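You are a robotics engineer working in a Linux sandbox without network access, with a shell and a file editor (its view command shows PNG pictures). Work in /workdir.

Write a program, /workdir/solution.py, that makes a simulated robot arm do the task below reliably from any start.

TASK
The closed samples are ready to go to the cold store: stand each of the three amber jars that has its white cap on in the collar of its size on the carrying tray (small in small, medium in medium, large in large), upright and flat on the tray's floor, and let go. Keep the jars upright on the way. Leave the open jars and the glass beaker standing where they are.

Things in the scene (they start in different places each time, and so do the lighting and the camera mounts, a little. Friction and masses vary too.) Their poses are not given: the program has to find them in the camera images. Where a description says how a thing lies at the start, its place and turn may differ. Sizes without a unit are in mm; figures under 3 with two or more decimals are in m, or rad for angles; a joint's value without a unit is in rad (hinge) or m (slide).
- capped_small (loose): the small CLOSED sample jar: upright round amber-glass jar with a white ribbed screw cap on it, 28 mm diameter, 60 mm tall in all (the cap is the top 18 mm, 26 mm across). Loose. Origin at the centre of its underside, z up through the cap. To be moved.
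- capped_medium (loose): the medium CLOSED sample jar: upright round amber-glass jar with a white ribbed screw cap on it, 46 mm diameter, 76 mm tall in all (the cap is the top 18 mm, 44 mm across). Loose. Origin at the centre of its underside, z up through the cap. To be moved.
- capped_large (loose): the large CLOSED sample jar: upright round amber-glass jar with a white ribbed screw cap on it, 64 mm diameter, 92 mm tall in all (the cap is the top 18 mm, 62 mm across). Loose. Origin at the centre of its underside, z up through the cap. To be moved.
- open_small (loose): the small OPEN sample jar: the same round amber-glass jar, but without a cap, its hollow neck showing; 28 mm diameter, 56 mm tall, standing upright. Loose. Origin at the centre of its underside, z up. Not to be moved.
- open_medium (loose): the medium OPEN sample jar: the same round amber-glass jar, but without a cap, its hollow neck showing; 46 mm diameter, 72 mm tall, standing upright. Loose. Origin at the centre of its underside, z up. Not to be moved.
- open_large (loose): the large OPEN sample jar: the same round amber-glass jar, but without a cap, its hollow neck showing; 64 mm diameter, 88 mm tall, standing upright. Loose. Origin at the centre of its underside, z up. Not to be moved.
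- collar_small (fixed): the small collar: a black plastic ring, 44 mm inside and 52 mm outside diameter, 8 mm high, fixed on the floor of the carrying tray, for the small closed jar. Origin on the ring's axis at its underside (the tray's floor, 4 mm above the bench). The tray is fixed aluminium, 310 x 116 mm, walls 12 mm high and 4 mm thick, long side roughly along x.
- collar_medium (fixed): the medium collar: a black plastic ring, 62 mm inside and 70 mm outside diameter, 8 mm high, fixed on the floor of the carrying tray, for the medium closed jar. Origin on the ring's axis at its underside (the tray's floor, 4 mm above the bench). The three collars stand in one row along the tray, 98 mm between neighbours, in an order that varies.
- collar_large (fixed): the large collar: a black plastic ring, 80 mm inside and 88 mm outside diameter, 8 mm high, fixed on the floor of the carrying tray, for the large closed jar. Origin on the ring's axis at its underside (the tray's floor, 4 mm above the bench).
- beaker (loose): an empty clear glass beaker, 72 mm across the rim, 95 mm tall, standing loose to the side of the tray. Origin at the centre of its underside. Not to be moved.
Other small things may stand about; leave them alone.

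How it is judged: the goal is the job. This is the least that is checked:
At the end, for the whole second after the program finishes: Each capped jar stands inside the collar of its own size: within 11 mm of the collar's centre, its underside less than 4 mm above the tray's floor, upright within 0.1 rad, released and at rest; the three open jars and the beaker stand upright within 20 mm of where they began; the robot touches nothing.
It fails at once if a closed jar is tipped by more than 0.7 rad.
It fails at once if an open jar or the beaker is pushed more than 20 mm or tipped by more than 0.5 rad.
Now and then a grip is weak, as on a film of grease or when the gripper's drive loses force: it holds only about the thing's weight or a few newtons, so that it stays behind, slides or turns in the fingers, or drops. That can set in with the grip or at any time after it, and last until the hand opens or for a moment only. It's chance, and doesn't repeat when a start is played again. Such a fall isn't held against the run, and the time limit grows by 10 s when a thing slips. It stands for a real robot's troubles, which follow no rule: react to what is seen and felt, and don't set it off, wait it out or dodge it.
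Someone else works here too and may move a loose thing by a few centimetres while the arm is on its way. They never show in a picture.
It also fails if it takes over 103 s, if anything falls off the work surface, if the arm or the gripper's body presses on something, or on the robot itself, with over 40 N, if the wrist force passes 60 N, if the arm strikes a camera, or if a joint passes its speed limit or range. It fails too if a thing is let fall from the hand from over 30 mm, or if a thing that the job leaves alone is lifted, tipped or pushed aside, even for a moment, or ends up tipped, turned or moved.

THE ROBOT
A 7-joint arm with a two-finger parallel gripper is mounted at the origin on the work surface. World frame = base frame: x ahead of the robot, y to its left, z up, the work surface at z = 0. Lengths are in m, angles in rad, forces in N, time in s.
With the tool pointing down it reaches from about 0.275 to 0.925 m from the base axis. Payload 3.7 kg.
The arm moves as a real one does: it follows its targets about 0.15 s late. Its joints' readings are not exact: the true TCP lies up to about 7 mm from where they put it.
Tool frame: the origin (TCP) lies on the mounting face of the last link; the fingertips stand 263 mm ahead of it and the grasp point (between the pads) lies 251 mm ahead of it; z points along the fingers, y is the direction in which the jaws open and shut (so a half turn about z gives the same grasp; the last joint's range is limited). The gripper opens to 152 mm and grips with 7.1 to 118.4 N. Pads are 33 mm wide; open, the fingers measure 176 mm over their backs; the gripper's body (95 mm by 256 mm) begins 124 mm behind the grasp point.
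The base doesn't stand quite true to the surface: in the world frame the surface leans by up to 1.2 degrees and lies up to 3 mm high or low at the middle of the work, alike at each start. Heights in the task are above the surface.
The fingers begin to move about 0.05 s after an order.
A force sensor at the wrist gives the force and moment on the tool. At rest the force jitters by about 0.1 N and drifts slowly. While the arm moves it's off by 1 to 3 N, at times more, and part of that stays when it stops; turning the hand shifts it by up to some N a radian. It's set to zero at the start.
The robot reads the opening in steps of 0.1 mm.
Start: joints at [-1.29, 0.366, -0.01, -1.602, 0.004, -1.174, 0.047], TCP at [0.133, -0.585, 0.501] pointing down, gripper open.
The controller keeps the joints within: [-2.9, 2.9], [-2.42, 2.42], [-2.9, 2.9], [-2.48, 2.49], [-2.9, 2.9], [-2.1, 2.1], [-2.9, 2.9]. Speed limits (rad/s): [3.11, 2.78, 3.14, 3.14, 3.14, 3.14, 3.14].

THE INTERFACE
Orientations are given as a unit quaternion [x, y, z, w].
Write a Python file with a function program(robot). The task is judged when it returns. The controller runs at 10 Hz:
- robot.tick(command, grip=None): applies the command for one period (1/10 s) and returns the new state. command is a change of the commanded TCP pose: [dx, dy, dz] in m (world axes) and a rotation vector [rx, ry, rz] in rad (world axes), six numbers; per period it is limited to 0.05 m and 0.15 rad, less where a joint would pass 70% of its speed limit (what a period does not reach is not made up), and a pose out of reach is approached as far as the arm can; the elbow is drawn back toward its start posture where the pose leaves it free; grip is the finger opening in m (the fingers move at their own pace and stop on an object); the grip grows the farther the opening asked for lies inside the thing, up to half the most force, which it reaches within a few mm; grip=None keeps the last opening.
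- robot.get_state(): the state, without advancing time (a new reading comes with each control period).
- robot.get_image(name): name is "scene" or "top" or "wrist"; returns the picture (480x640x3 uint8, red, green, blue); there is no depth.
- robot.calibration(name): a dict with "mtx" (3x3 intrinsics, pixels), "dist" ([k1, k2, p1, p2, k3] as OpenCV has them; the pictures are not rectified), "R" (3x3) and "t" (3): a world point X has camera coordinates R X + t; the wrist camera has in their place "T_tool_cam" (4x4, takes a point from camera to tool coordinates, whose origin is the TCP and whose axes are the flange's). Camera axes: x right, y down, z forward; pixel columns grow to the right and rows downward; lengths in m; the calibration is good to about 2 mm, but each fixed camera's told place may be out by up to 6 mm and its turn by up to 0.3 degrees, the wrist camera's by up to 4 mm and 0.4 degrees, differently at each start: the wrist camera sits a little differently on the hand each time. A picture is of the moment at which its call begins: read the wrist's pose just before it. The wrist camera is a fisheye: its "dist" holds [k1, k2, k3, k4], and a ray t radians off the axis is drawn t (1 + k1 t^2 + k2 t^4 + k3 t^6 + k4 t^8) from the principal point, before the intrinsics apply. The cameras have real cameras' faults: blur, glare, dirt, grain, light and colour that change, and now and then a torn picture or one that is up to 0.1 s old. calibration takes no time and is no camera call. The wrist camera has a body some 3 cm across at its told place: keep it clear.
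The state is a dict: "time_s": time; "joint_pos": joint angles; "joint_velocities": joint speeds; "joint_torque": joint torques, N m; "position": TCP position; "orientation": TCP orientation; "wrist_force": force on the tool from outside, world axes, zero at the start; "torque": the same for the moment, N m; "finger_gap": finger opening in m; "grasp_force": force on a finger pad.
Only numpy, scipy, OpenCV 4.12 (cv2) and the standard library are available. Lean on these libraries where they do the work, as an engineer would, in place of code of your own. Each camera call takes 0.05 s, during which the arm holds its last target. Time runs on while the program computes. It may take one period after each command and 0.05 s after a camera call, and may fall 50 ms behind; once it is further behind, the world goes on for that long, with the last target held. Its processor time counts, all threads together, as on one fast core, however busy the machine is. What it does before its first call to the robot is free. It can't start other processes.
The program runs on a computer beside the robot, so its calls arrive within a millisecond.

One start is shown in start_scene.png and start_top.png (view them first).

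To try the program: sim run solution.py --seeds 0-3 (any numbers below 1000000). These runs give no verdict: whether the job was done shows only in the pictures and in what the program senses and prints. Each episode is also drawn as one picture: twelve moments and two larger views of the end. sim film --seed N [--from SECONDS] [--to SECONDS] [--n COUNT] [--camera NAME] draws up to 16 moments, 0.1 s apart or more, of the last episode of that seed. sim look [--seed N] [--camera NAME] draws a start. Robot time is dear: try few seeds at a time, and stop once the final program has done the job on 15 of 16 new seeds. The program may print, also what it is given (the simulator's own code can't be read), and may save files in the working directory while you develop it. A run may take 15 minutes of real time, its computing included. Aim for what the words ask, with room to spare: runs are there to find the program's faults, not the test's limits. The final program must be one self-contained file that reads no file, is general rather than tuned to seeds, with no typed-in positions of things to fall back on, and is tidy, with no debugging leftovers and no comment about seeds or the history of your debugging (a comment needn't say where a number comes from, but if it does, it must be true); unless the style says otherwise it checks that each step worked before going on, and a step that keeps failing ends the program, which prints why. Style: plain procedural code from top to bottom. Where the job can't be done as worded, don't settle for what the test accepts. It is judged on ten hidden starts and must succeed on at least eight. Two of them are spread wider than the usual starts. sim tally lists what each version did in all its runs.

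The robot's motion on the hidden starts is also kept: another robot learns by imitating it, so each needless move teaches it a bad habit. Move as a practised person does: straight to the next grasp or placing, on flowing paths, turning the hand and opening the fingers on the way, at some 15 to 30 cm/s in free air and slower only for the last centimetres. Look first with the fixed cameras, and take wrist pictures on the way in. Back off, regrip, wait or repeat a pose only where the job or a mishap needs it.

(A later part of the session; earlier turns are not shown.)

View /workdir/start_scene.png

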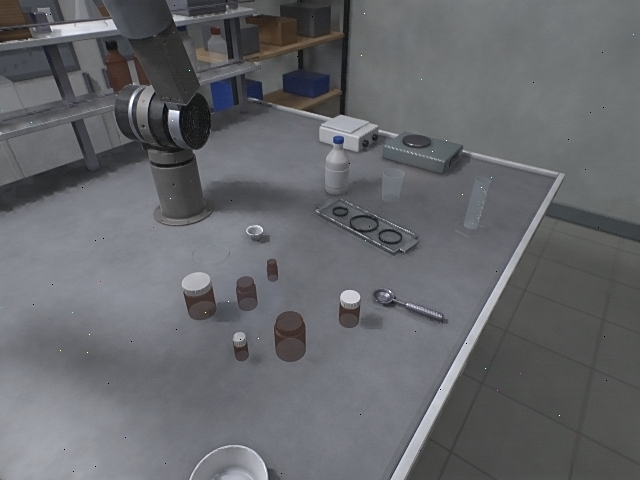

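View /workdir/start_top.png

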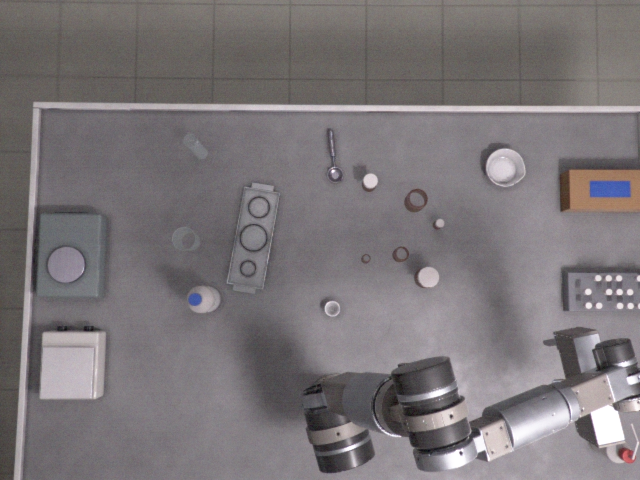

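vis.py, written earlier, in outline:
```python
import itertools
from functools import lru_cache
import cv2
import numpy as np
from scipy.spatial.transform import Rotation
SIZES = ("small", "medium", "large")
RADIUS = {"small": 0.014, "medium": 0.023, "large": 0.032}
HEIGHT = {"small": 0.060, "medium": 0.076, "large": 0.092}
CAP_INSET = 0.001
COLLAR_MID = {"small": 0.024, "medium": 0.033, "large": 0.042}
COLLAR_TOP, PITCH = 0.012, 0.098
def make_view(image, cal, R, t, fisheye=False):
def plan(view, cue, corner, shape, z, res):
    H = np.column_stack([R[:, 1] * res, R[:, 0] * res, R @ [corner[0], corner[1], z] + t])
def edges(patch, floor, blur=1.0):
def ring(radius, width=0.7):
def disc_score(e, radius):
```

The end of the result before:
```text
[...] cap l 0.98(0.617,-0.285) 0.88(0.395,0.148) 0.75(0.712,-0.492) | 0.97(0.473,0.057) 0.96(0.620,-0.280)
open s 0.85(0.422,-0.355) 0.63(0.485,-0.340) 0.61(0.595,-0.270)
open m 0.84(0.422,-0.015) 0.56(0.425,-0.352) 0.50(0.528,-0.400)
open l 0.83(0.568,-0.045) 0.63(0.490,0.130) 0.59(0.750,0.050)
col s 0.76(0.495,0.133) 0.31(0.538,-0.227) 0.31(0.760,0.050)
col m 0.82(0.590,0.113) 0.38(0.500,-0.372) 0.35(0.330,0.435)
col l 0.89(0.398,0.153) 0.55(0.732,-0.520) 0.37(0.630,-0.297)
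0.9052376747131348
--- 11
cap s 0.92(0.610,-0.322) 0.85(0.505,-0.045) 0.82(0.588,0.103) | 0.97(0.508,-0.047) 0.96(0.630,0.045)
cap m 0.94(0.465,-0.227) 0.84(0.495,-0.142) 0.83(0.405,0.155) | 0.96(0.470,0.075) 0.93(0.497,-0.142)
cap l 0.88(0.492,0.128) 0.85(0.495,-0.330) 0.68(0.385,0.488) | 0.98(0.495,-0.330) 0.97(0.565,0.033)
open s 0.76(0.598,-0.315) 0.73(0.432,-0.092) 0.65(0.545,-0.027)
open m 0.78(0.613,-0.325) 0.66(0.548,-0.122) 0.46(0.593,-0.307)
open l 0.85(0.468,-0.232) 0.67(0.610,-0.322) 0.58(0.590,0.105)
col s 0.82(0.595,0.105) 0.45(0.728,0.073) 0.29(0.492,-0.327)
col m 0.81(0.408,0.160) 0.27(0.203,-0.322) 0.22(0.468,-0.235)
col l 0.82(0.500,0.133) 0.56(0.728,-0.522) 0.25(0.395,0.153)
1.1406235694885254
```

```bash
cd /workdir; mkdir -p logs; cat > rec.py <<'E'

# ---- development recorder ----
import pickle as _pk, os as _os, time as _tm
_inner = program
class _Rec:
    def __init__(s, r): s.r=r; s.log=[]; s.last=r.get_state()
    def tick(s,c,grip=None):
        t=_tm.process_time(); s.last=s.r.tick(c,grip); s.log.append(('tick',np.array(c),grip,s.last,t)); return s.last
    def get_state(s): s.last=s.r.get_state(); return s.last
    def get_image(s,n):
        im=s.r.get_image(n); s.log.append(('img',n,im,s.last)); return im
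    def calibration(s,n): return s.r.calibration(n)
def program(robot):
    r=_Rec(robot)
    try: _inner(r)
    finally:
        k=len(_os.listdir('logs'))
        _pk.dump(({n:robot.calibration(n) for n in('top','scene','wrist')},r.log),open('logs/%d.pkl'%k,'wb')); print('log',k)
E
cat > ex.py <<'E'
import numpy as np
from scipy.spatial.transform import Rotation as Rot
def program(robot):
    s=robot.get_state()
    cur=dict(p=s['position'].copy(),R=Rot.from_quat(s['orientation']))
    def go(p,yaw,T,grip=None,pics=0):
        R1=Rot.from_euler('z',yaw)*Rot.from_euler('x',np.pi)
        dp=np.array(p)+[0,0,.251]-cur['p']; dr=(R1*cur['R'].inv()).as_rotvec()
        n=int(T*10); u=np.linspace(0,1,n+1); u=np.diff(u*u*(3-2*u))
        for i,k in enumerate(u):
            s=robot.tick(np.r_[dp*k,dr*k],grip)
            if pics and i%pics==0: robot.get_image('wrist')
        cur['p']+=dp;cur['R']=R1
    def wait(n,grip=None):
        for _ in range(n): s=robot.tick(np.zeros(6),grip)
        robot.get_image('wrist');robot.get_image('scene');robot.get_image('top')
        print(s['time_s'],np.round((s['position']-cur['p'])*1000,1),s['finger_gap'],s['grasp_force'],s['wrist_force'])
    wait(1)
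    y=-np.pi/2
    for (jx,jy),(cx,cy),h,d in (((.640,-.017),(.565,.208),.038,.028),((.564,-.375),(.663,.195),.06,.064)):
        go([jx,jy,.2],y,2.2,d+.035,3); go([jx,jy,h],y,1.2,None,1); wait(4); wait(10,d-.01)
        go([jx,jy,h+.12],y,.8,None,2); go([cx,cy,h+.12],y,2,None,2); go([cx,cy,h+.025],y,1,None,1); wait(4)
        f0=robot.get_state()['wrist_force'][2]
        for i in range(30):
            s=robot.tick([0,0,-.0015,0,0,0]); cur['p'][2]-=.0015
            print('  %.4f %.4f %.1f'%(cur['p'][2]-.251-h,s['position'][2]-.251-h,s['wrist_force'][2]-f0))
            if s['wrist_force'][2]-f0>4: break
        for i in range(4):
            s=robot.tick(np.zeros(6)); print('  hold %.4f %.1f'%(s['position'][2]-.251-h,s['wrist_force'][2]-f0))
        wait(6,d+.025); go([cx,cy,.16],y,.9,None,2)
E
cat ex.py rec.py > dev.py; sim run dev.py --seeds 5; ls pics
```

```text
seed 5: stopped at 32.15 s: the program stopped with an error, or used up its computing time (32.15 s)
  peaks (forces smoothed over 0.04 s; joint_speed as a share of its limit): {'wrist_N': 41.09, 'joint_speed': 0.38}
  printed:
    Traceback (most recent call last):
      File "/workdir/dev.py", line 48, in program
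        _pk.dump(({n:robot.calibration(n) for n in('top','scene','wrist')},r.log),open('logs/%d.pkl'%k,'wb')); print('log',k)
        ~~~~~~~~^^^^^^^^^^^^^^^^^^^^^^^^^^^^^^^^^^^^^^^^^^^^^^^^^^^^^^^^^^^^^^^^^^^^^^^^^^^^^^^^^^^^^^^^^^^^^
    OSError: [Errno 27] File too large
    0.1 [-0.  -0.1 -0. ] 0.15246 0.0 [ 0.0665475   0.07711181 -0.07891577]
    5.05 [-5.1 -4.5  0.7] 0.06303 0.0 [ 0.57329934  0.17214538 -0.06072354]
    6.2 [-3.8 -4.5  1.1] 0.026510000000000002 59.193681227916386 [ 0.65220768 -0.40051741 -0.5703005 ]
    11.75 [-4.2 -4.6  1.2] 0.026510000000000002 59.191791803750675 [ 0.30321259 -0.16664626 -0.54467966]
      0.0235 0.0257 0.0
      0.0220 0.0250 0.2
      0.0205 0.0237 0.3
      0.0190 0.0223 -0.0
      0.0175 0.0210 0.4
      0.0160 0.0197 -0.1
      0.0145 0.0181 0.2
      0.0130 0.0163 0.1
      0.0115 0.0148 0.4
      0.0100 0.0133 -0.1
      0.0085 0.0117 -0.0
      0.0070 0.0102 -0.2
      0.0055 0.0087 -0.7
      0.0040 0.0072 -0.2
      0.0025 0.0057 -0.1
      0.0010 0.0042 -0.1
      -0.0005 0.0027 0.0
      -0.0020 0.0015 18.4
      hold 0.0013 34.4
      hold 0.0013 31.7
      hold 0.0014 29.7
      hold 0.0014 27.1
    14.7 [-4.1 -4.6  0.8] 0.053020000000000005 0.0 [ 0.70552409 -0.17284014 -0.44180904]
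    20.8 [-3.9 -4.5  0.8] 0.099 0.0 [ 0.68793287 -0.24413104  0.08568137]
    21.95 [-3.  -5.2  0.1] 0.06303 59.1853393600104 [-2.96743777  4.95115562 35.70657303]
    27.5 [-4.2 -4.6  1.2] 0.06303 59.143304163189896 [ 0.7476966  -0.29788276 -2.86694884]
      0.0235 0.0258 0.1
      0.0220 0.0251 -0.4
      0.0205 0.0239 -0.4
      0.0190 0.0225 0.1
      0.0175 0.0212 0.1
      0.0160 0.0193 -0.6
      0.0145 0.0177 -0.5
      0.0130 0.0162 -0.3
      0.0115 0.0148 -0.3
      0.0100 0.0132 -0.3
      0.0085 0.0117 -0.2
      0.0070 0.0102 -0.4
      0.0055 0.0087 -0.6
      0.0040 0.0072 -0.6
      0.0025 0.0057 -0.5
      0.0010 0.0042 -0.2
      -0.0005 0.0028 -0.4
      -0.0020 0.0012 -0.4
      -0.0035 -0.0003 -0.5
      -0.0050 -0.0018 -0.5
      -0.0065 -0.0032 -0.4
      -0.0080 -0.0039 25.8
      hold -0.0038 22.8
      hold -0.0039 36.9
      hold -0.0040 34.7
      hold -0.0039 33.8
    30.85 [-4.  -4.6  0.9] 0.08899 0.0 [0.81770937 0.02520394 0.32886704]
seed 5 drawn, picture: /workdir/pics/film_13_5.png
1 run
film_13_5.png
look_1.png
look_2.png
look_3.png
look_4.png
look_5.png
look_6.png
look_7.png
```

```bash
cd /workdir; ls -la logs
```

View /workdir/pics/film_13_5.png

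```text
total 65544
drwxr-xr-x 2 agent agent     4096 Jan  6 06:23 .
drwxr-xr-x 5 agent agent     4096 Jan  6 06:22 ..
-rw-r--r-- 1 agent agent 67108864 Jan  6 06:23 0.pkl
```

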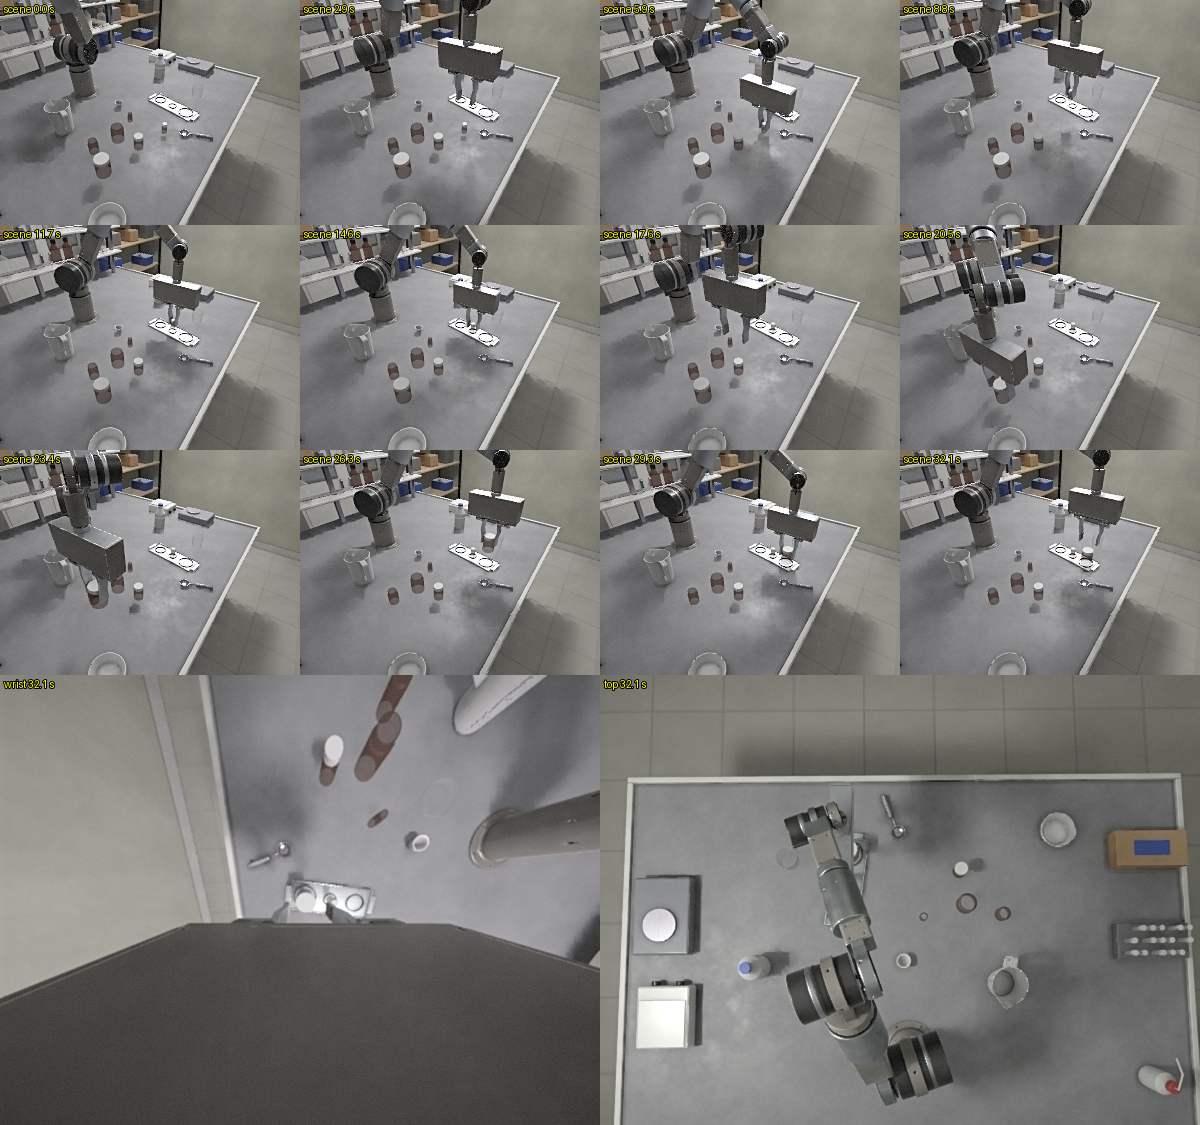

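```bash
cd /workdir; cat > recov.py <<'E'
import pickle,numpy as np,cv2
u=pickle._Unpickler(open('logs/0.pkl','rb'))
try:u.load()
except Exception as e: print(repr(e))
M=list(u.memo.values())
log=[m for m in M if isinstance(m,tuple) and len(m)>3 and isinstance(m[0],str) and m[0] in('img','tick')]
cal=[m for m in M if isinstance(m,dict) and 'top' in m][0]
print(len(log),log[-1][3]['time_s'])
pickle.dump((cal,log),open('ex0.pkl','wb'))
W=[l for l in log if l[0]=='img' and l[1]=='wrist']
print([round(l[3]['time_s'],2) for l in W])
sel=[5,8,11,14,17,21,22,25,30,35,40,47]
ims=[]
for i in sel:
    im=W[i][2][120:320,200:460,::-1].copy(); im=cv2.resize(im,None,fx=2,fy=2,interpolation=cv2.INTER_CUBIC); cv2.putText(im,'%.2f'%W[i][3]['time_s'],(5,20),0,.6,(0,255,255));ims.append(im)
cv2.imwrite('m.png',np.vstack([np.hstack(ims[i:i+3]) for i in (0,3,6,9)]))
for l in log:
    if l[0]=='tick' and (l[3]['time_s']<6.3 or 11<l[3]['time_s']<15): s=l[3];print(round(s['time_s'],2),np.round(l[1][:3]*1000,1),np.round(s['position']*1000,1),round(s['finger_gap'],4),round(s['grasp_force'],1),np.round(s['wrist_force'],1))
E
python3 recov.py; sim film --seed 5 --from 19.5 --to 23 --n 4 --camera scene
```

View /workdir/m.png

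```text
EOFError()
223 18.7
[0.1, 0.35, 0.7, 1.05, 1.4, 1.75, 2.1, 2.45, 2.8, 2.95, 3.1, 3.25, 3.4, 3.55, 3.7, 3.85, 4.0, 4.15, 4.3, 4.45, 4.6, 5.05, 6.2, 6.45, 6.7, 6.95, 7.2, 7.45, 7.7, 7.95, 8.2, 8.45, 8.7, 8.95, 9.2, 9.45, 9.7, 9.95, 10.1, 10.25, 10.4, 10.55, 10.7, 10.85, 11.0, 11.15, 11.3, 11.75, 14.7, 14.95, 15.2, 15.45, 15.7, 15.95, 16.1, 16.45, 16.8, 17.15, 17.5, 17.85, 18.2, 18.55]
0.1 [0. 0. 0.] [ 132.6 -585.1  500.6] 0.1525 0.0 [ 0.1  0.1 -0.1]
0.35 [ 3.   3.4 -0.3] [ 132.6 -585.1  500.7] 0.1476 0.0 [-0.   0.1 -0.1]
0.5 [ 8.8  9.8 -0.9] [ 134.  -584.2  501.7] 0.1169 0.0 [-1.3 -1.   0.7]
0.6 [13.9 15.6 -1.4] [ 140.3 -577.6  501.3] 0.0945 0.0 [-1.6 -1.7 -0.2]
0.7 [18.5 20.7 -1.8] [ 152.4 -563.7  499.8] 0.0721 0.0 [-0.6 -1.3  0.1]
0.85 [22.5 25.2 -2.2] [ 173.9 -539.4  498.9] 0.0634 0.0 [ 0.1 -1.3  0. ]
0.95 [25.9 29.  -2.5] [ 190.1 -521.1  496.8] 0.063 0.0 [-1.1 -0.9  0.9]
1.05 [28.8 32.2 -2.8] [ 212.4 -495.5  494.4] 0.063 0.0 [-3.3 -0.9  0.4]
1.2 [31.1 34.8 -3. ] [ 248.5 -455.5  492. ] 0.063 0.0 [-1.1  0.7  1.1]
1.3 [32.8 36.7 -3.2] [ 271.9 -429.7  489.4] 0.063 0.0 [-1.7 -0.1  0.4]
1.4 [33.9 38.  -3.3] [ 302.3 -396.4  486.2] 0.063 0.0 [ 0.5 -2.3 -0.3]
1.55 [34.5 38.6 -3.4] [ 345.  -348.5  482.7] 0.063 0.0 [ 0.5  0.3 -0.4]
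1.65 [34.5 38.6 -3.4] [ 370.4 -320.3  480.2] 0.063 0.0 [-0.4 -0.2 -1.3]
1.75 [33.9 38.  -3.3] [ 401.1 -285.3  479.3] 0.063 0.0 [ 0.3 -2.   3.4]
1.9 [32.8 36.7 -3.2] [ 439.9 -234.7  474.4] 0.063 0.0 [-0.2  0.6 -0.6]
2.0 [31.1 34.8 -3. ] [ 464.7 -207.3  472.1] 0.063 0.0 [-0.5 -1.3  1.3]
2.1 [28.8 32.2 -2.8] [ 495.1 -175.   469.5] 0.063 0.0 [ 1.9 -0.9  1.3]
2.25 [25.9 29.  -2.5] [ 534.  -131.6  464.9] 0.063 0.0 [-0.5  0.5 -0.3]
2.35 [22.5 25.2 -2.2] [ 554.3 -109.2  463.5] 0.063 0.0 [-1.5 -0.5  0.4]
2.45 [18.5 20.7 -1.8] [576.8 -84.6 461.9] 0.063 0.0 [ 0.7 -0.9  1. ]
2.6 [13.9 15.6 -1.4] [602.5 -54.8 458.1] 0.063 0.0 [1.8 0.9 0.1]
2.7 [ 8.8  9.8 -0.9] [614.  -41.8 457.5] 0.063 0.0 [1.  0.4 0.6]
2.8 [ 3.   3.4 -0.3] [625.3 -29.8 456.4] 0.063 0.0 [2.  0.7 0.5]
2.95 [ 0.   0.  -3.2] [634.3 -19.4 452.9] 0.063 0.0 [1.9 1.2 0.2]
3.1 [ 0.   0.  -8.8] [635.1 -20.7 449.6] 0.063 0.0 [0.6 0.1 0.5]
3.25 [  0.    0.  -13.3] [637.6 -22.3 444.3] 0.063 0.0 [ 0.7 -0.1  2.3]
3.4 [  0.    0.  -16.7] [637.9 -22.3 430.7] 0.063 0.0 [ 0.1 -0.4  0.5]
3.55 [  0.    0.  -18.9] [636.9 -22.1 412.8] 0.063 0.0 [ 0.5 -1.   0.6]
3.7 [  0.    0.  -20.1] [636.5 -22.  393.6] 0.063 0.0 [0.7 0.5 0.5]
3.85 [  0.    0.  -20.1] [636.3 -21.6 373.4] 0.063 0.0 [ 0.2 -1.  -0.4]
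4.0 [  0.    0.  -18.9] [636.2 -21.5 353.3] 0.063 0.0 [1.2 0.2 0.2]
4.15 [  0.    0.  -16.7] [636.1 -21.5 334.3] 0.063 0.0 [-0.1 -0.4 -0.1]
4.3 [  0.    0.  -13.3] [636.1 -21.5 317.5] 0.063 0.0 [-0.4 -0.2  0.6]
4.45 [ 0.   0.  -8.8] [636.1 -21.6 303.9] 0.063 0.0 [0.9 0.9 0.4]
4.6 [ 0.   0.  -3.2] [636.  -21.5 294.6] 0.063 0.0 [ 0.9 -0.2 -0.4]
4.75 [0. 0. 0.] [636.  -21.6 290.8] 0.063 0.0 [ 0.7  0.1 -0.2]
4.85 [0. 0. 0.] [635.8 -21.5 290.3] 0.063 0.0 [ 0.7  0.  -0.2]
4.95 [0. 0. 0.] [635.4 -21.5 290. ] 0.063 0.0 [0.6 0.3 0.1]
5.05 [0. 0. 0.] [634.9 -21.5 289.7] 0.063 0.0 [ 0.6  0.2 -0.1]
5.3 [0. 0. 0.] [634.3 -21.5 288.9] 0.0581 0.0 [ 1.2 -0.1 -0.2]
5.4 [0. 0. 0.] [634.  -21.4 288.7] 0.0385 0.0 [ 0.9 -0.  -0.5]
5.5 [0. 0. 0.] [634.5 -21.5 289. ] 0.0265 59.2 [ 1.  -0.1 -0.5]
5.6 [0. 0. 0.] [635.3 -21.6 289.5] 0.0265 59.2 [ 1.4 -0.4 -0.7]
5.7 [0. 0. 0.] [635.7 -21.5 289.8] 0.0265 59.2 [ 1.1 -0.5 -0.7]
5.8 [0. 0. 0.] [635.9 -21.5 290. ] 0.0265 59.2 [ 1.  -0.5 -0.4]
5.9 [0. 0. 0.] [636.  -21.4 290. ] 0.0265 59.2 [ 0.9 -0.5 -0.5]
6.0 [0. 0. 0.] [636.1 -21.5 290. ] 0.0265 59.2 [ 0.8 -0.5 -0.4]
6.1 [0. 0. 0.] [636.2 -21.5 290.1] 0.0265 59.2 [ 0.7 -0.1 -0.4]
6.2 [0. 0. 0.] [636.2 -21.5 290.1] 0.0265 59.2 [ 0.7 -0.4 -0.6]
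11.15 [ 0.   0.  -7.2] [561.  203.5 326.3] 0.0265 59.2 [ 0.9  0.  -1.1]
11.3 [ 0.   0.  -2.7] [561.  203.4 318.9] 0.0265 59.2 [ 0.4  0.4 -1. ]
11.45 [0. 0. 0.] [561.  203.5 315.6] 0.0265 59.2 [ 0.5  0.2 -0.7]
11.55 [0. 0. 0.] [561.1 203.4 315.3] 0.0265 59.2 [ 0.8 -0.1 -0.7]
11.65 [0. 0. 0.] [560.9 203.5 315.3] 0.0265 59.2 [ 1.2  0.  -0.3]
11.75 [0. 0. 0.] [560.8 203.4 315.2] 0.0265 59.2 [ 0.3 -0.2 -0.5]
12.0 [ 0.   0.  -1.5] [560.6 203.3 314.7] 0.0265 59.2 [ 0.7 -0.1 -0.4]
12.1 [ 0.   0.  -1.5] [560.7 203.4 314. ] 0.0265 59.2 [ 0.9  0.2 -0.2]
12.2 [ 0.   0.  -1.5] [561.  203.5 312.7] 0.0265 59.2 [ 1.  -0.2 -0.2]
12.3 [ 0.   0.  -1.5] [561.3 203.6 311.3] 0.0265 59.2 [ 0.3  0.2 -0.5]
12.4 [ 0.   0.  -1.5] [561.6 203.7 310. ] 0.0265 59.2 [ 0.8 -0.3 -0.1]
12.5 [ 0.   0.  -1.5] [561.8 203.8 308.7] 0.0265 59.2 [ 0.8 -0.2 -0.6]
12.6 [ 0.   0.  -1.5] [561.6 203.7 307.1] 0.0265 59.2 [ 0.6 -0.1 -0.3]
12.7 [ 0.   0.  -1.5] [561.2 203.6 305.3] 0.0265 59.2 [ 0.6 -0.2 -0.4]
12.8 [ 0.   0.  -1.5] [561.2 203.5 303.8] 0.0265 59.2 [ 0.8 -0.2 -0.1]
12.9 [ 0.   0.  -1.5] [561.1 203.5 302.3] 0.0265 59.2 [ 0.4  0.1 -0.6]
13.0 [ 0.   0.  -1.5] [561.1 203.5 300.7] 0.0265 59.2 [ 0.5 -0.2 -0.5]
13.1 [ 0.   0.  -1.5] [561.1 203.5 299.2] 0.0265 59.2 [ 0.5  0.3 -0.6]
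13.2 [ 0.   0.  -1.5] [561.1 203.5 297.7] 0.0265 59.2 [ 0.8  0.1 -1.1]
13.3 [ 0.   0.  -1.5] [561.1 203.5 296.2] 0.0265 59.2 [ 0.6 -0.1 -0.6]
13.4 [ 0.   0.  -1.5] [561.1 203.5 294.7] 0.0265 59.2 [ 0.7 -0.  -0.5]
13.5 [ 0.   0.  -1.5] [561.1 203.5 293.2] 0.0265 59.2 [ 0.7 -0.3 -0.5]
13.6 [ 0.   0.  -1.5] [561.  203.5 291.7] 0.0265 59.2 [ 0.5  0.2 -0.4]
13.7 [ 0.   0.  -1.5] [561.2 203.5 290.5] 0.0265 59.3 [-0.4  1.  18. ]
13.8 [0. 0. 0.] [561.1 203.5 290.3] 0.0265 59.3 [-3.9  1.1 33.9]
13.9 [0. 0. 0.] [561.1 203.6 290.3] 0.0265 59.3 [-4.   0.8 31.3]
14.0 [0. 0. 0.] [561.  203.5 290.4] 0.0265 59.3 [-3.8  0.4 29.2]
14.1 [0. 0. 0.] [560.9 203.5 290.4] 0.0265 59.3 [-3.7  0.5 26.7]
14.2 [0. 0. 0.] [561.  203.5 289.9] 0.0315 0.0 [ 0.2 -0.3 -0.4]
14.3 [0. 0. 0.] [561.1 203.6 288.4] 0.0485 0.0 [ 0.4 -0.3 -0.6]
14.4 [0. 0. 0.] [561.1 203.5 287.8] 0.0525 0.0 [ 1.  -0.1  0.1]
14.5 [0. 0. 0.] [561.  203.4 287.8] 0.0529 0.0 [ 0.8 -0.1 -0.1]
14.6 [0. 0. 0.] [561.  203.4 287.8] 0.053 0.0 [ 0.5  0.  -0.3]
14.7 [0. 0. 0.] [560.9 203.4 287.8] 0.053 0.0 [ 0.7 -0.2 -0.4]
14.95 [0.  0.  4.3] [560.8 203.4 287.9] 0.053 0.0 [ 0.8 -0.3 -0.2]
picture: /workdir/pics/part_0_5.png
```

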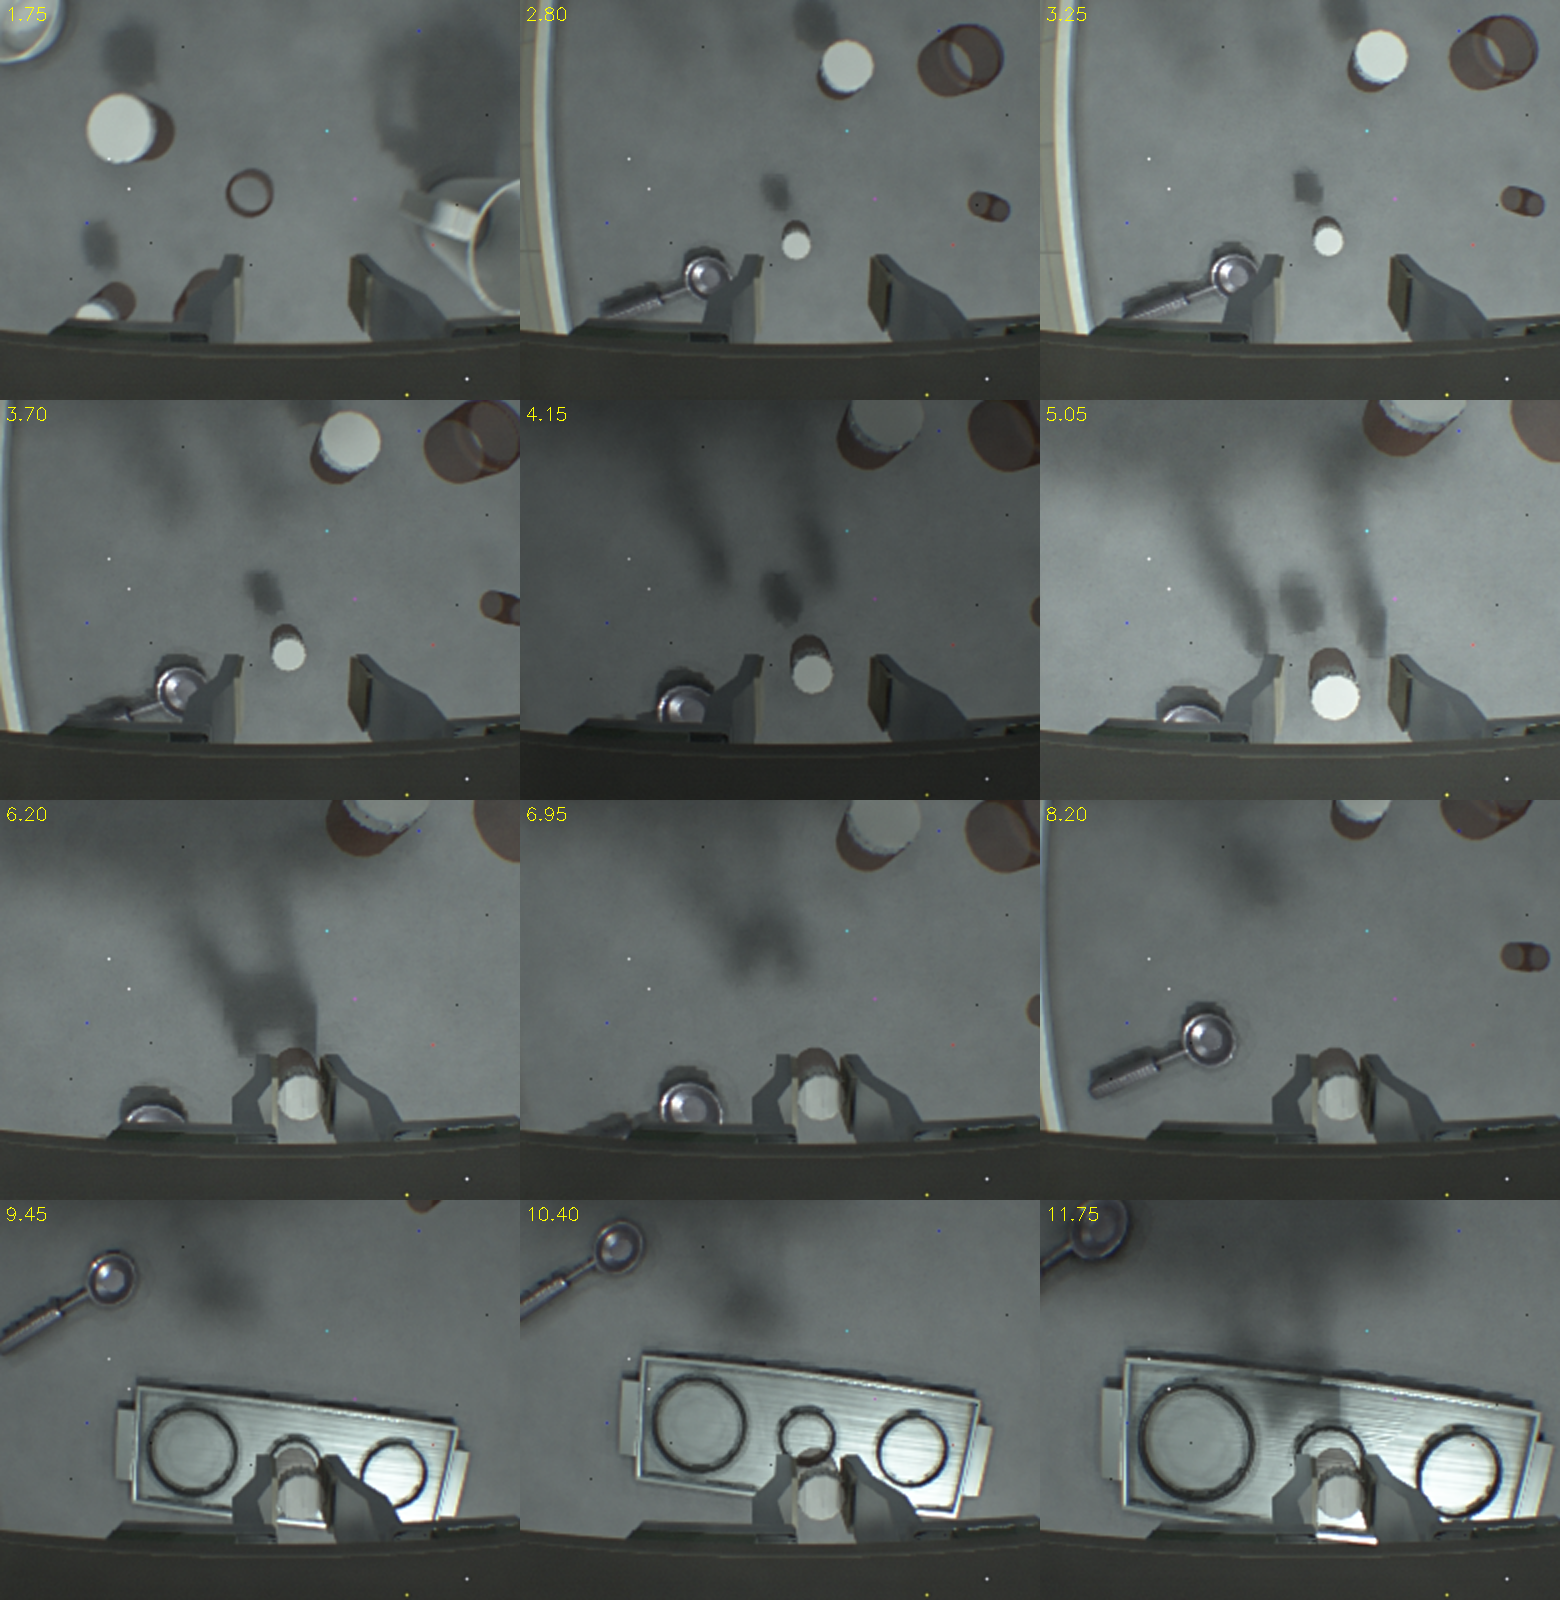

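```bash
cd /workdir; cat > t3.py <<'E'
import cv2,numpy as np,pickle
D=[pickle.load(open('d/p%d.pkl'%i,'rb')) for i in range(12)]
ims=[]
for d in D:
    im=d['wrist'][1][0][:,:,::-1]
    a=np.hstack([im[240:310,250:300],im[240:310,395:445]])
    a=cv2.resize(a,None,fx=4,fy=4,interpolation=cv2.INTER_CUBIC)
    c=d['wrist'][0];T=np.linalg.inv(c['T_tool_cam'])
    P=np.array([[x,y,z] for x in(-.0165,.0165) for y in(-.0762,.0762) for z in(.239,.263)])@T[:3,:3].T+T[:3,3]
    uv=cv2.fisheye.projectPoints(P[None],np.zeros(3),np.zeros(3),c['mtx'],c['dist'])[0][0]
    for u,v in uv:
        u=u-250 if u<340 else u-395+50
        cv2.circle(a,(int((u+.5)*4),int((v-240+.5)*4)),2,(0,0,255),-1)
    ims.append(a)
cv2.imwrite('m.png',np.vstack([np.hstack(ims[i:i+4]) for i in (0,4,8)]))
E
python3 t3.py
```

View /workdir/m.png

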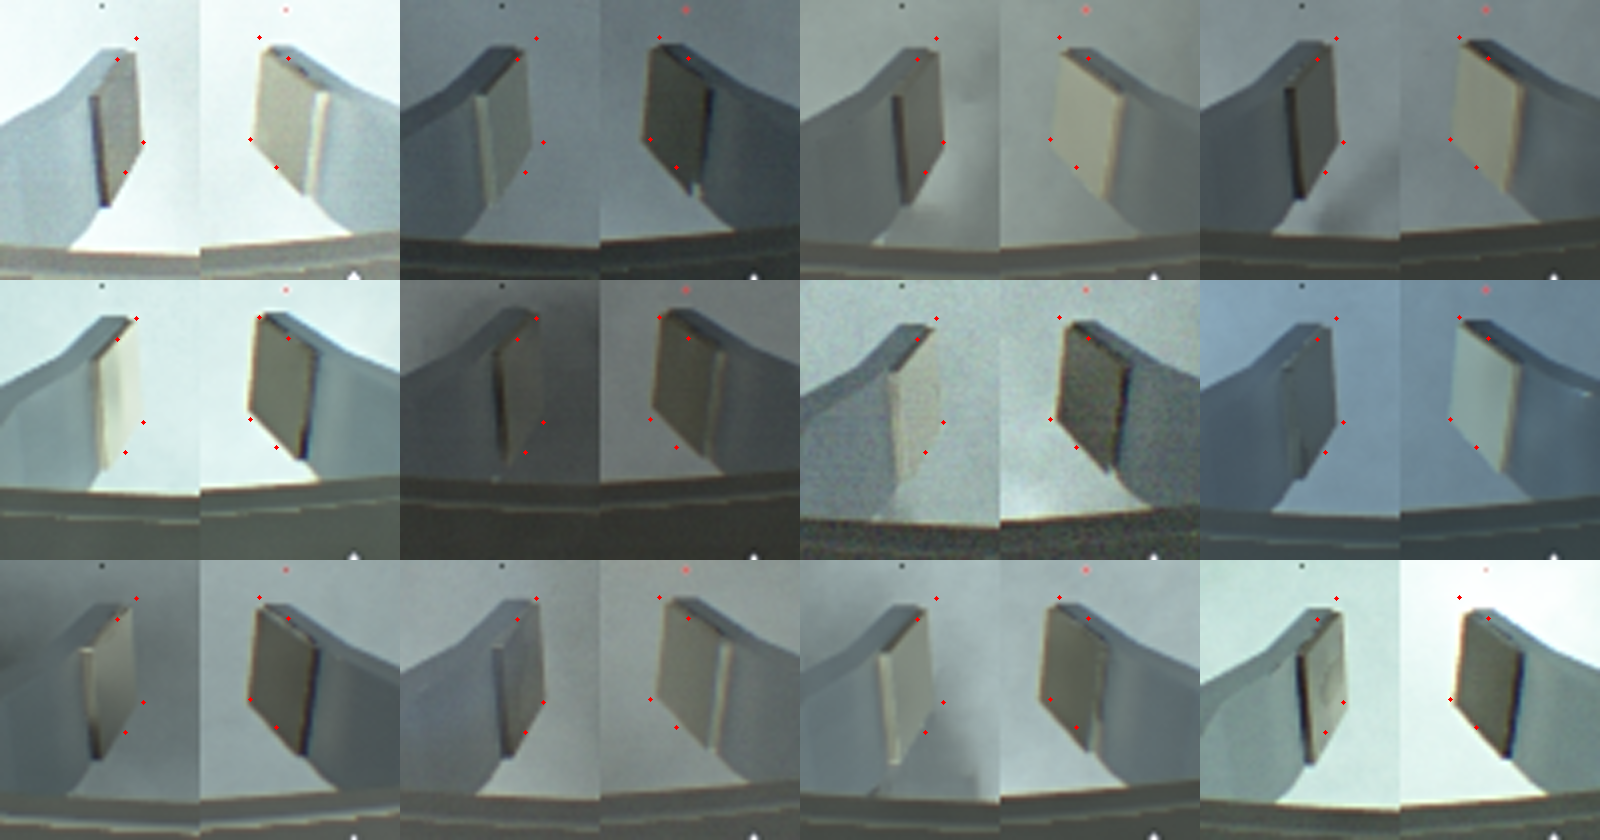

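```bash
cd /workdir; cat > t4.py <<'E'
from vis import *
import pickle,time
from scipy.optimize import least_squares
np.set_printoptions(precision=1,suppress=True,linewidth=200)
cal,log=pickle.load(open('ex0.pkl','rb'))
def wview(im,s):
    c=cal['wrist'];T=np.eye(4);T[:3,:3]=Rotation.from_quat(s['orientation']).as_matrix();T[:3,3]=s['position']
    M=T@c['T_tool_cam'];Mi=np.linalg.inv(M)
    v=make_view(im,c,Mi[:3,:3],Mi[:3,3],True);v['eye']=M[:3,3];v['gray']=cv2.cvtColor(im,cv2.COLOR_RGB2GRAY).astype(np.float32);return v
def project(v,P):
    C=P.reshape(1,-1,3)@v['R'].T+v['t']
    return cv2.fisheye.projectPoints(C,np.zeros(3),np.zeros(3),v['K'],v['dist'])[0].reshape(*P.shape[:-1],2).astype(np.float32)
def rays(v,c,z,r,span,n=48):
    a=np.arange(n)*2*np.pi/n;d=np.c_[np.cos(a),np.sin(a)];o=np.arange(-span,span+1e-6,.0005)
    P=np.dstack([c+d[:,None]*(r+o)[None,:,None],np.full((n,len(o)),z)])
    return d,o,cv2.remap(v['gray'],project(v,P),None,cv2.INTER_CUBIC)
def sub(m,o):
    i=np.clip(m.argmax(1),1,m.shape[1]-2);k=np.arange(len(m));a,b,c=m[k,i-1],m[k,i],m[k,i+1]
    ok=(b>a)&(b>=c)&(b>0)
    return o[i]+(o[1]-o[0])*.5*(a-c)/np.minimum(a-2*b+c,-1e-6),b*ok
def cap(v,xy,z,r):
    res=.0015;n=61;corner=np.array(xy)-res*(n//2)
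    sc=disc_score(edges(plan(v,'light',corner,(n,n),z,res),.02),r/res)
    q,at=peaks(sc,1,1)[0];c=corner+at*res;rr=r
    for _ in range(2):
        d,o,p=rays(v,c,z,rr,.003)
        e,w=sub(-np.gradient(cv2.GaussianBlur(p,(5,1),1),axis=1),o);ok=w>0
        A=np.c_[d,np.ones(len(d))][ok]
        x=least_squares(lambda x:(A@x-e[ok]*1000),np.zeros(3),lambda x:A,loss='cauchy',f_scale=.3).x/1000
        c=c+x[:2];rr+=x[2]
    P=v['eye']+(np.r_[c,z]-v['eye'])*r/rr
    return q,c*1000,P*1000,np.mean(np.abs(A@x-e[ok])<.0005)
def tray(v,C,z):
    for it in range(3):
        A=[];b=[];m=np.mean(list(C.values()),0)
        for s,c in C.items():
            d,o,p=rays(v,c,z,COLLAR_MID[s],.012 if it==0 else .007)
            p=cv2.GaussianBlur(p,(5,1),1);k=7
            val=np.minimum(p[:,:-2*k],p[:,2*k:])*0+.5*(p[:,:-2*k]+p[:,2*k:])-p[:,k:-k]
            e,w=sub(val,o[k:-k]);q=c-m+d*COLLAR_MID[s]
            ok=w>10
            A.append(np.c_[d,(d*q).sum(1),d[:,1]*q[:,0]-d[:,0]*q[:,1]][ok]);b.append(e[ok])
        A=np.vstack(A);b=np.concatenate(b)*1000
        x=least_squares(lambda x:A@x-b,np.zeros(4),lambda x:A,loss='cauchy',f_scale=.5).x/1000
        f=1/(1+x[2]);R=np.array([[1,-x[3]],[x[3],1]])
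        m2=v['eye']+(np.r_[m+x[:2],z]-v['eye'])*f
        C={s:m2[:2]+R@(c-m) for s,c in C.items()};z=m2[2]
    return C['small']*1000,round(z*1000,1),np.sum(np.abs(A@x*1000-b)<.8)
for l in log:
    if l[0]=='img' and l[1]=='wrist':
        t=l[3]['time_s'];t0=time.process_time();v=wview(l[2],l[3]);t1=time.process_time()
        if 2.4<t<5.1: print('%.2f'%t,*cap(v,(.64,-.017),.06,.013),*cap(v,(.598,-.177),.076,.022), '%.3f %.3f'%(t1-t0,time.process_time()-t1))
        if 6<t<11.8:
            p=l[3]['position'];r=cap(v,p[:2],p[2]-.251+.021,.013);print('%.2f held'%t,round(r[0],2),r[1]-p[:2]*1000,r[2]-p*1000,r[3])
        if 9.1<t<16: 
            u=np.array([.098,-.0125]);u*=.098/np.hypot(*u);c=np.array([.565,.208])
            print('%.2f'%t,tray(v,dict(small=c,medium=c-u,large=c+u),.008),'%.3f'%(time.process_time()-t1))
E
python3 t4.py
```

```text
2.45 0.49825799465179443 [615.7   7.8] [618.6  34.1   0.1] 0.4375 0.9830371141433716 [ 593.3 -184.9] [ 593.3 -185.4   67.8] 0.9583333333333334 0.006 0.033
2.80 0.9753720760345459 [636.9 -26.1] [636.5 -22.2  41.7] 0.9375 0.9814978837966919 [ 594.4 -185.7] [ 593.9 -186.5   72.4] 0.7291666666666666 0.022 0.024
2.95 0.9756825566291809 [637.3 -26.1] [636.6 -23.3  45. ] 0.9791666666666666 0.980600893497467 [ 594.4 -186.1] [ 593.6 -187.2   71.5] 0.7916666666666666 0.008 0.026
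3.10 0.9799876809120178 [637.  -26.2] [636.2 -22.7  41.7] 0.9583333333333334 0.982973575592041 [ 594.1 -186.2] [ 593.2 -187.6   70.4] 0.8125 0.007 0.024
3.25 0.9771358966827393 [637.2 -26.1] [636.2 -22.2  40.5] 0.9583333333333334 0.9821839928627014 [ 594.4 -186. ] [ 593.5 -187.2   71.3] 0.7291666666666666 0.007 0.017
3.40 0.9760512113571167 [637.1 -26.1] [636.1 -22.3  41.8] 1.0 0.9798449277877808 [ 594.2 -186. ] [ 593.2 -187.4   70.7] 0.8125 0.007 0.019
3.55 0.9760193824768066 [637.2 -26. ] [636.1 -21.6  39.8] 0.9791666666666666 0.9781938791275024 [ 594.4 -186. ] [ 593.2 -187.6   70. ] 0.8125 0.006 0.020
3.70 0.9722566604614258 [637.2 -26. ] [636.1 -21.7  41.2] 0.9375 0.9706906676292419 [ 594.4 -185.9] [ 593.2 -187.7   70.1] 0.8333333333333334 0.007 0.020
3.85 0.9699792861938477 [637.3 -26. ] [636.2 -21.6  42.1] 0.9791666666666666 0.9596697092056274 [ 594.4 -185.6] [ 593.  -187.6   69.7] 0.8125 0.007 0.020
4.00 0.9656385779380798 [637.3 -25.9] [636.1 -21.   41.2] 0.9583333333333334 0.9246799945831299 [ 594.5 -185.3] [ 593.3 -187.2   70.7] 0.7708333333333334 0.006 0.020
4.15 0.960332989692688 [637.4 -25.9] [636.2 -21.2  43.4] 0.9791666666666666 0.8768901824951172 [ 594.8 -185.7] [ 592.9 -188.4   68.6] 0.8541666666666666 0.007 0.021
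4.30 0.9668272733688354 [637.4 -25.8] [636.3 -21.   44. ] 0.9583333333333334 0.8868416547775269 [ 595.  -185.7] [ 593.3 -188.2   69.8] 0.8541666666666666 0.007 0.024
4.45 0.9637866020202637 [637.5 -26. ] [636.2 -20.9  44. ] 0.9791666666666666 0.8892735838890076 [ 594.9 -185.6] [ 593.3 -187.9   70.5] 0.7916666666666666 0.007 0.022
4.60 0.9641084671020508 [637.5 -25.9] [636.2 -20.5  43.9] 0.9791666666666666 0.8804274201393127 [ 594.9 -185.7] [ 593.  -188.5   69.6] 0.7916666666666666 0.007 0.018
5.05 0.9644036889076233 [637.4 -25.9] [636.4 -21.3  46.4] 0.9791666666666666 0.8857662081718445 [ 594.9 -185.8] [ 593.2 -188.2   70.6] 0.9583333333333334 0.007 0.021
6.20 held 0.88 [-0.  -4.1] [  -1.5    1.6 -246.7] 0.9166666666666666
6.45 held 0.88 [ 0.1 -4.1] [  -1.4    1.6 -246.7] 0.8958333333333334
6.70 held 0.88 [-2.8 -4. ] [  -4.5    1.6 -246.3] 0.9166666666666666
6.95 held 0.88 [-0.7 -4.1] [  -2.3    1.7 -247. ] 0.875
7.20 held 0.87 [-0.2 -4.1] [  -1.8    1.9 -247.6] 0.7916666666666666
7.45 held 0.87 [ 0.1 -4.1] [  -1.4    1.7 -247. ] 0.9166666666666666
7.70 held 0.87 [-0.1 -4.1] [  -1.7    1.8 -247.4] 0.875
7.95 held 0.87 [-0.5 -4.2] [  -2.     1.7 -247.1] 0.8958333333333334
8.20 held 0.88 [-0.4 -4.2] [  -2.     1.7 -247.4] 0.8125
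8.45 held 0.85 [-0.3 -4.1] [  -1.7    1.3 -245.7] 0.875
8.70 held 0.72 [-1.1 -1.9] [   0.7   -8.6 -210.9] 0.40425531914893614
8.95 held 0.77 [0.2 9.9] [   0.    10.6 -231.8] 0.3404255319148936
9.20 held 0.74 [0.1 9.9] [  -0.2   11.2 -233.2] 0.3404255319148936
9.20 (array([560.2, 199.5]), np.float64(1.7), np.int64(71)) 0.035
9.45 held 0.8 [-0.5 -2.4] [   0.3   -5.4 -221.5] 0.4166666666666667
9.45 (array([566. , 200.9]), np.float64(13.6), np.int64(29)) 0.037
9.70 held 0.89 [-0.4 -4.1] [  -1.9    1.6 -246.7] 0.9791666666666666
9.70 (array([564.3, 201.2]), np.float64(14.8), np.int64(33)) 0.027
9.95 held 0.89 [-0.4 -4.1] [  -1.9    1.7 -246.8] 0.9791666666666666
9.95 (array([566.5, 204.7]), np.float64(17.0), np.int64(20)) 0.024
10.10 held 0.88 [ 0.9 -3.8] [  -0.6    1.8 -246.4] 0.9166666666666666
10.10 (array([567.3, 206.2]), np.float64(16.1), np.int64(20)) 0.026
10.25 held 0.89 [ 1.7 -3.8] [   0.4    1.8 -246.5] 0.9791666666666666
10.25 (array([567.4, 203.8]), np.float64(17.8), np.int64(19)) 0.031
10.40 held 0.89 [ 0.5 -3.9] [  -0.9    1.8 -246.7] 0.9583333333333334
10.40 (array([561.1, 199.2]), np.float64(1.6), np.int64(125)) 0.025
10.55 held 0.89 [-0.2 -4.1] [  -1.8    1.8 -247.2] 0.9166666666666666
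10.55 (array([561. , 199.2]), np.float64(1.9), np.int64(108)) 0.028
10.70 held 0.87 [-0.4 -4.2] [  -1.9    1.7 -247.2] 0.8333333333333334
10.70 (array([561.2, 199.5]), np.float64(2.3), np.int64(111)) 0.029
10.85 held 0.84 [-0.4 -4.2] [  -2.1    1.9 -247.9] 0.7291666666666666
10.85 (array([561.2, 199.4]), np.float64(2.0), np.int64(110)) 0.037
11.00 held 0.71 [ 34.8 -21.5] [  36.7  -15.3 -253.9] 0.5
11.00 (array([561.3, 199.6]), np.float64(2.3), np.int64(97)) 0.033
11.15 held 0.72 [ 35.8 -19.5] [  37.1  -15.2 -245.9] 0.3541666666666667
11.15 (array([563.9, 197.7]), np.float64(17.4), np.int64(29)) 0.033
11.30 held 0.81 [-0.  -2.5] [   0.3   -4.1 -225.7] 0.3404255319148936
11.30 (array([563.5, 202.3]), np.float64(13.9), np.int64(22)) 0.031
11.75 held 0.8 [ 0.2 -2.1] [   0.9   -4.9 -222.1] 0.3404255319148936
11.75 (array([561.3, 199.9]), np.float64(3.0), np.int64(92)) 0.030
14.70 (array([561.3, 200.2]), np.float64(3.3), np.int64(79)) 0.047
14.95 (array([561.2, 200.3]), np.float64(3.0), np.int64(79)) 0.019
15.20 (array([564.2, 200.5]), np.float64(19.6), np.int64(26)) 0.021
15.45 (array([561.4, 200.1]), np.float64(8.1), np.int64(102)) 0.017
15.70 (array([561. , 199.8]), np.float64(1.7), np.int64(105)) 0.013
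15.95 (array([561.1, 199.4]), np.float64(1.7), np.int64(112)) 0.017
```

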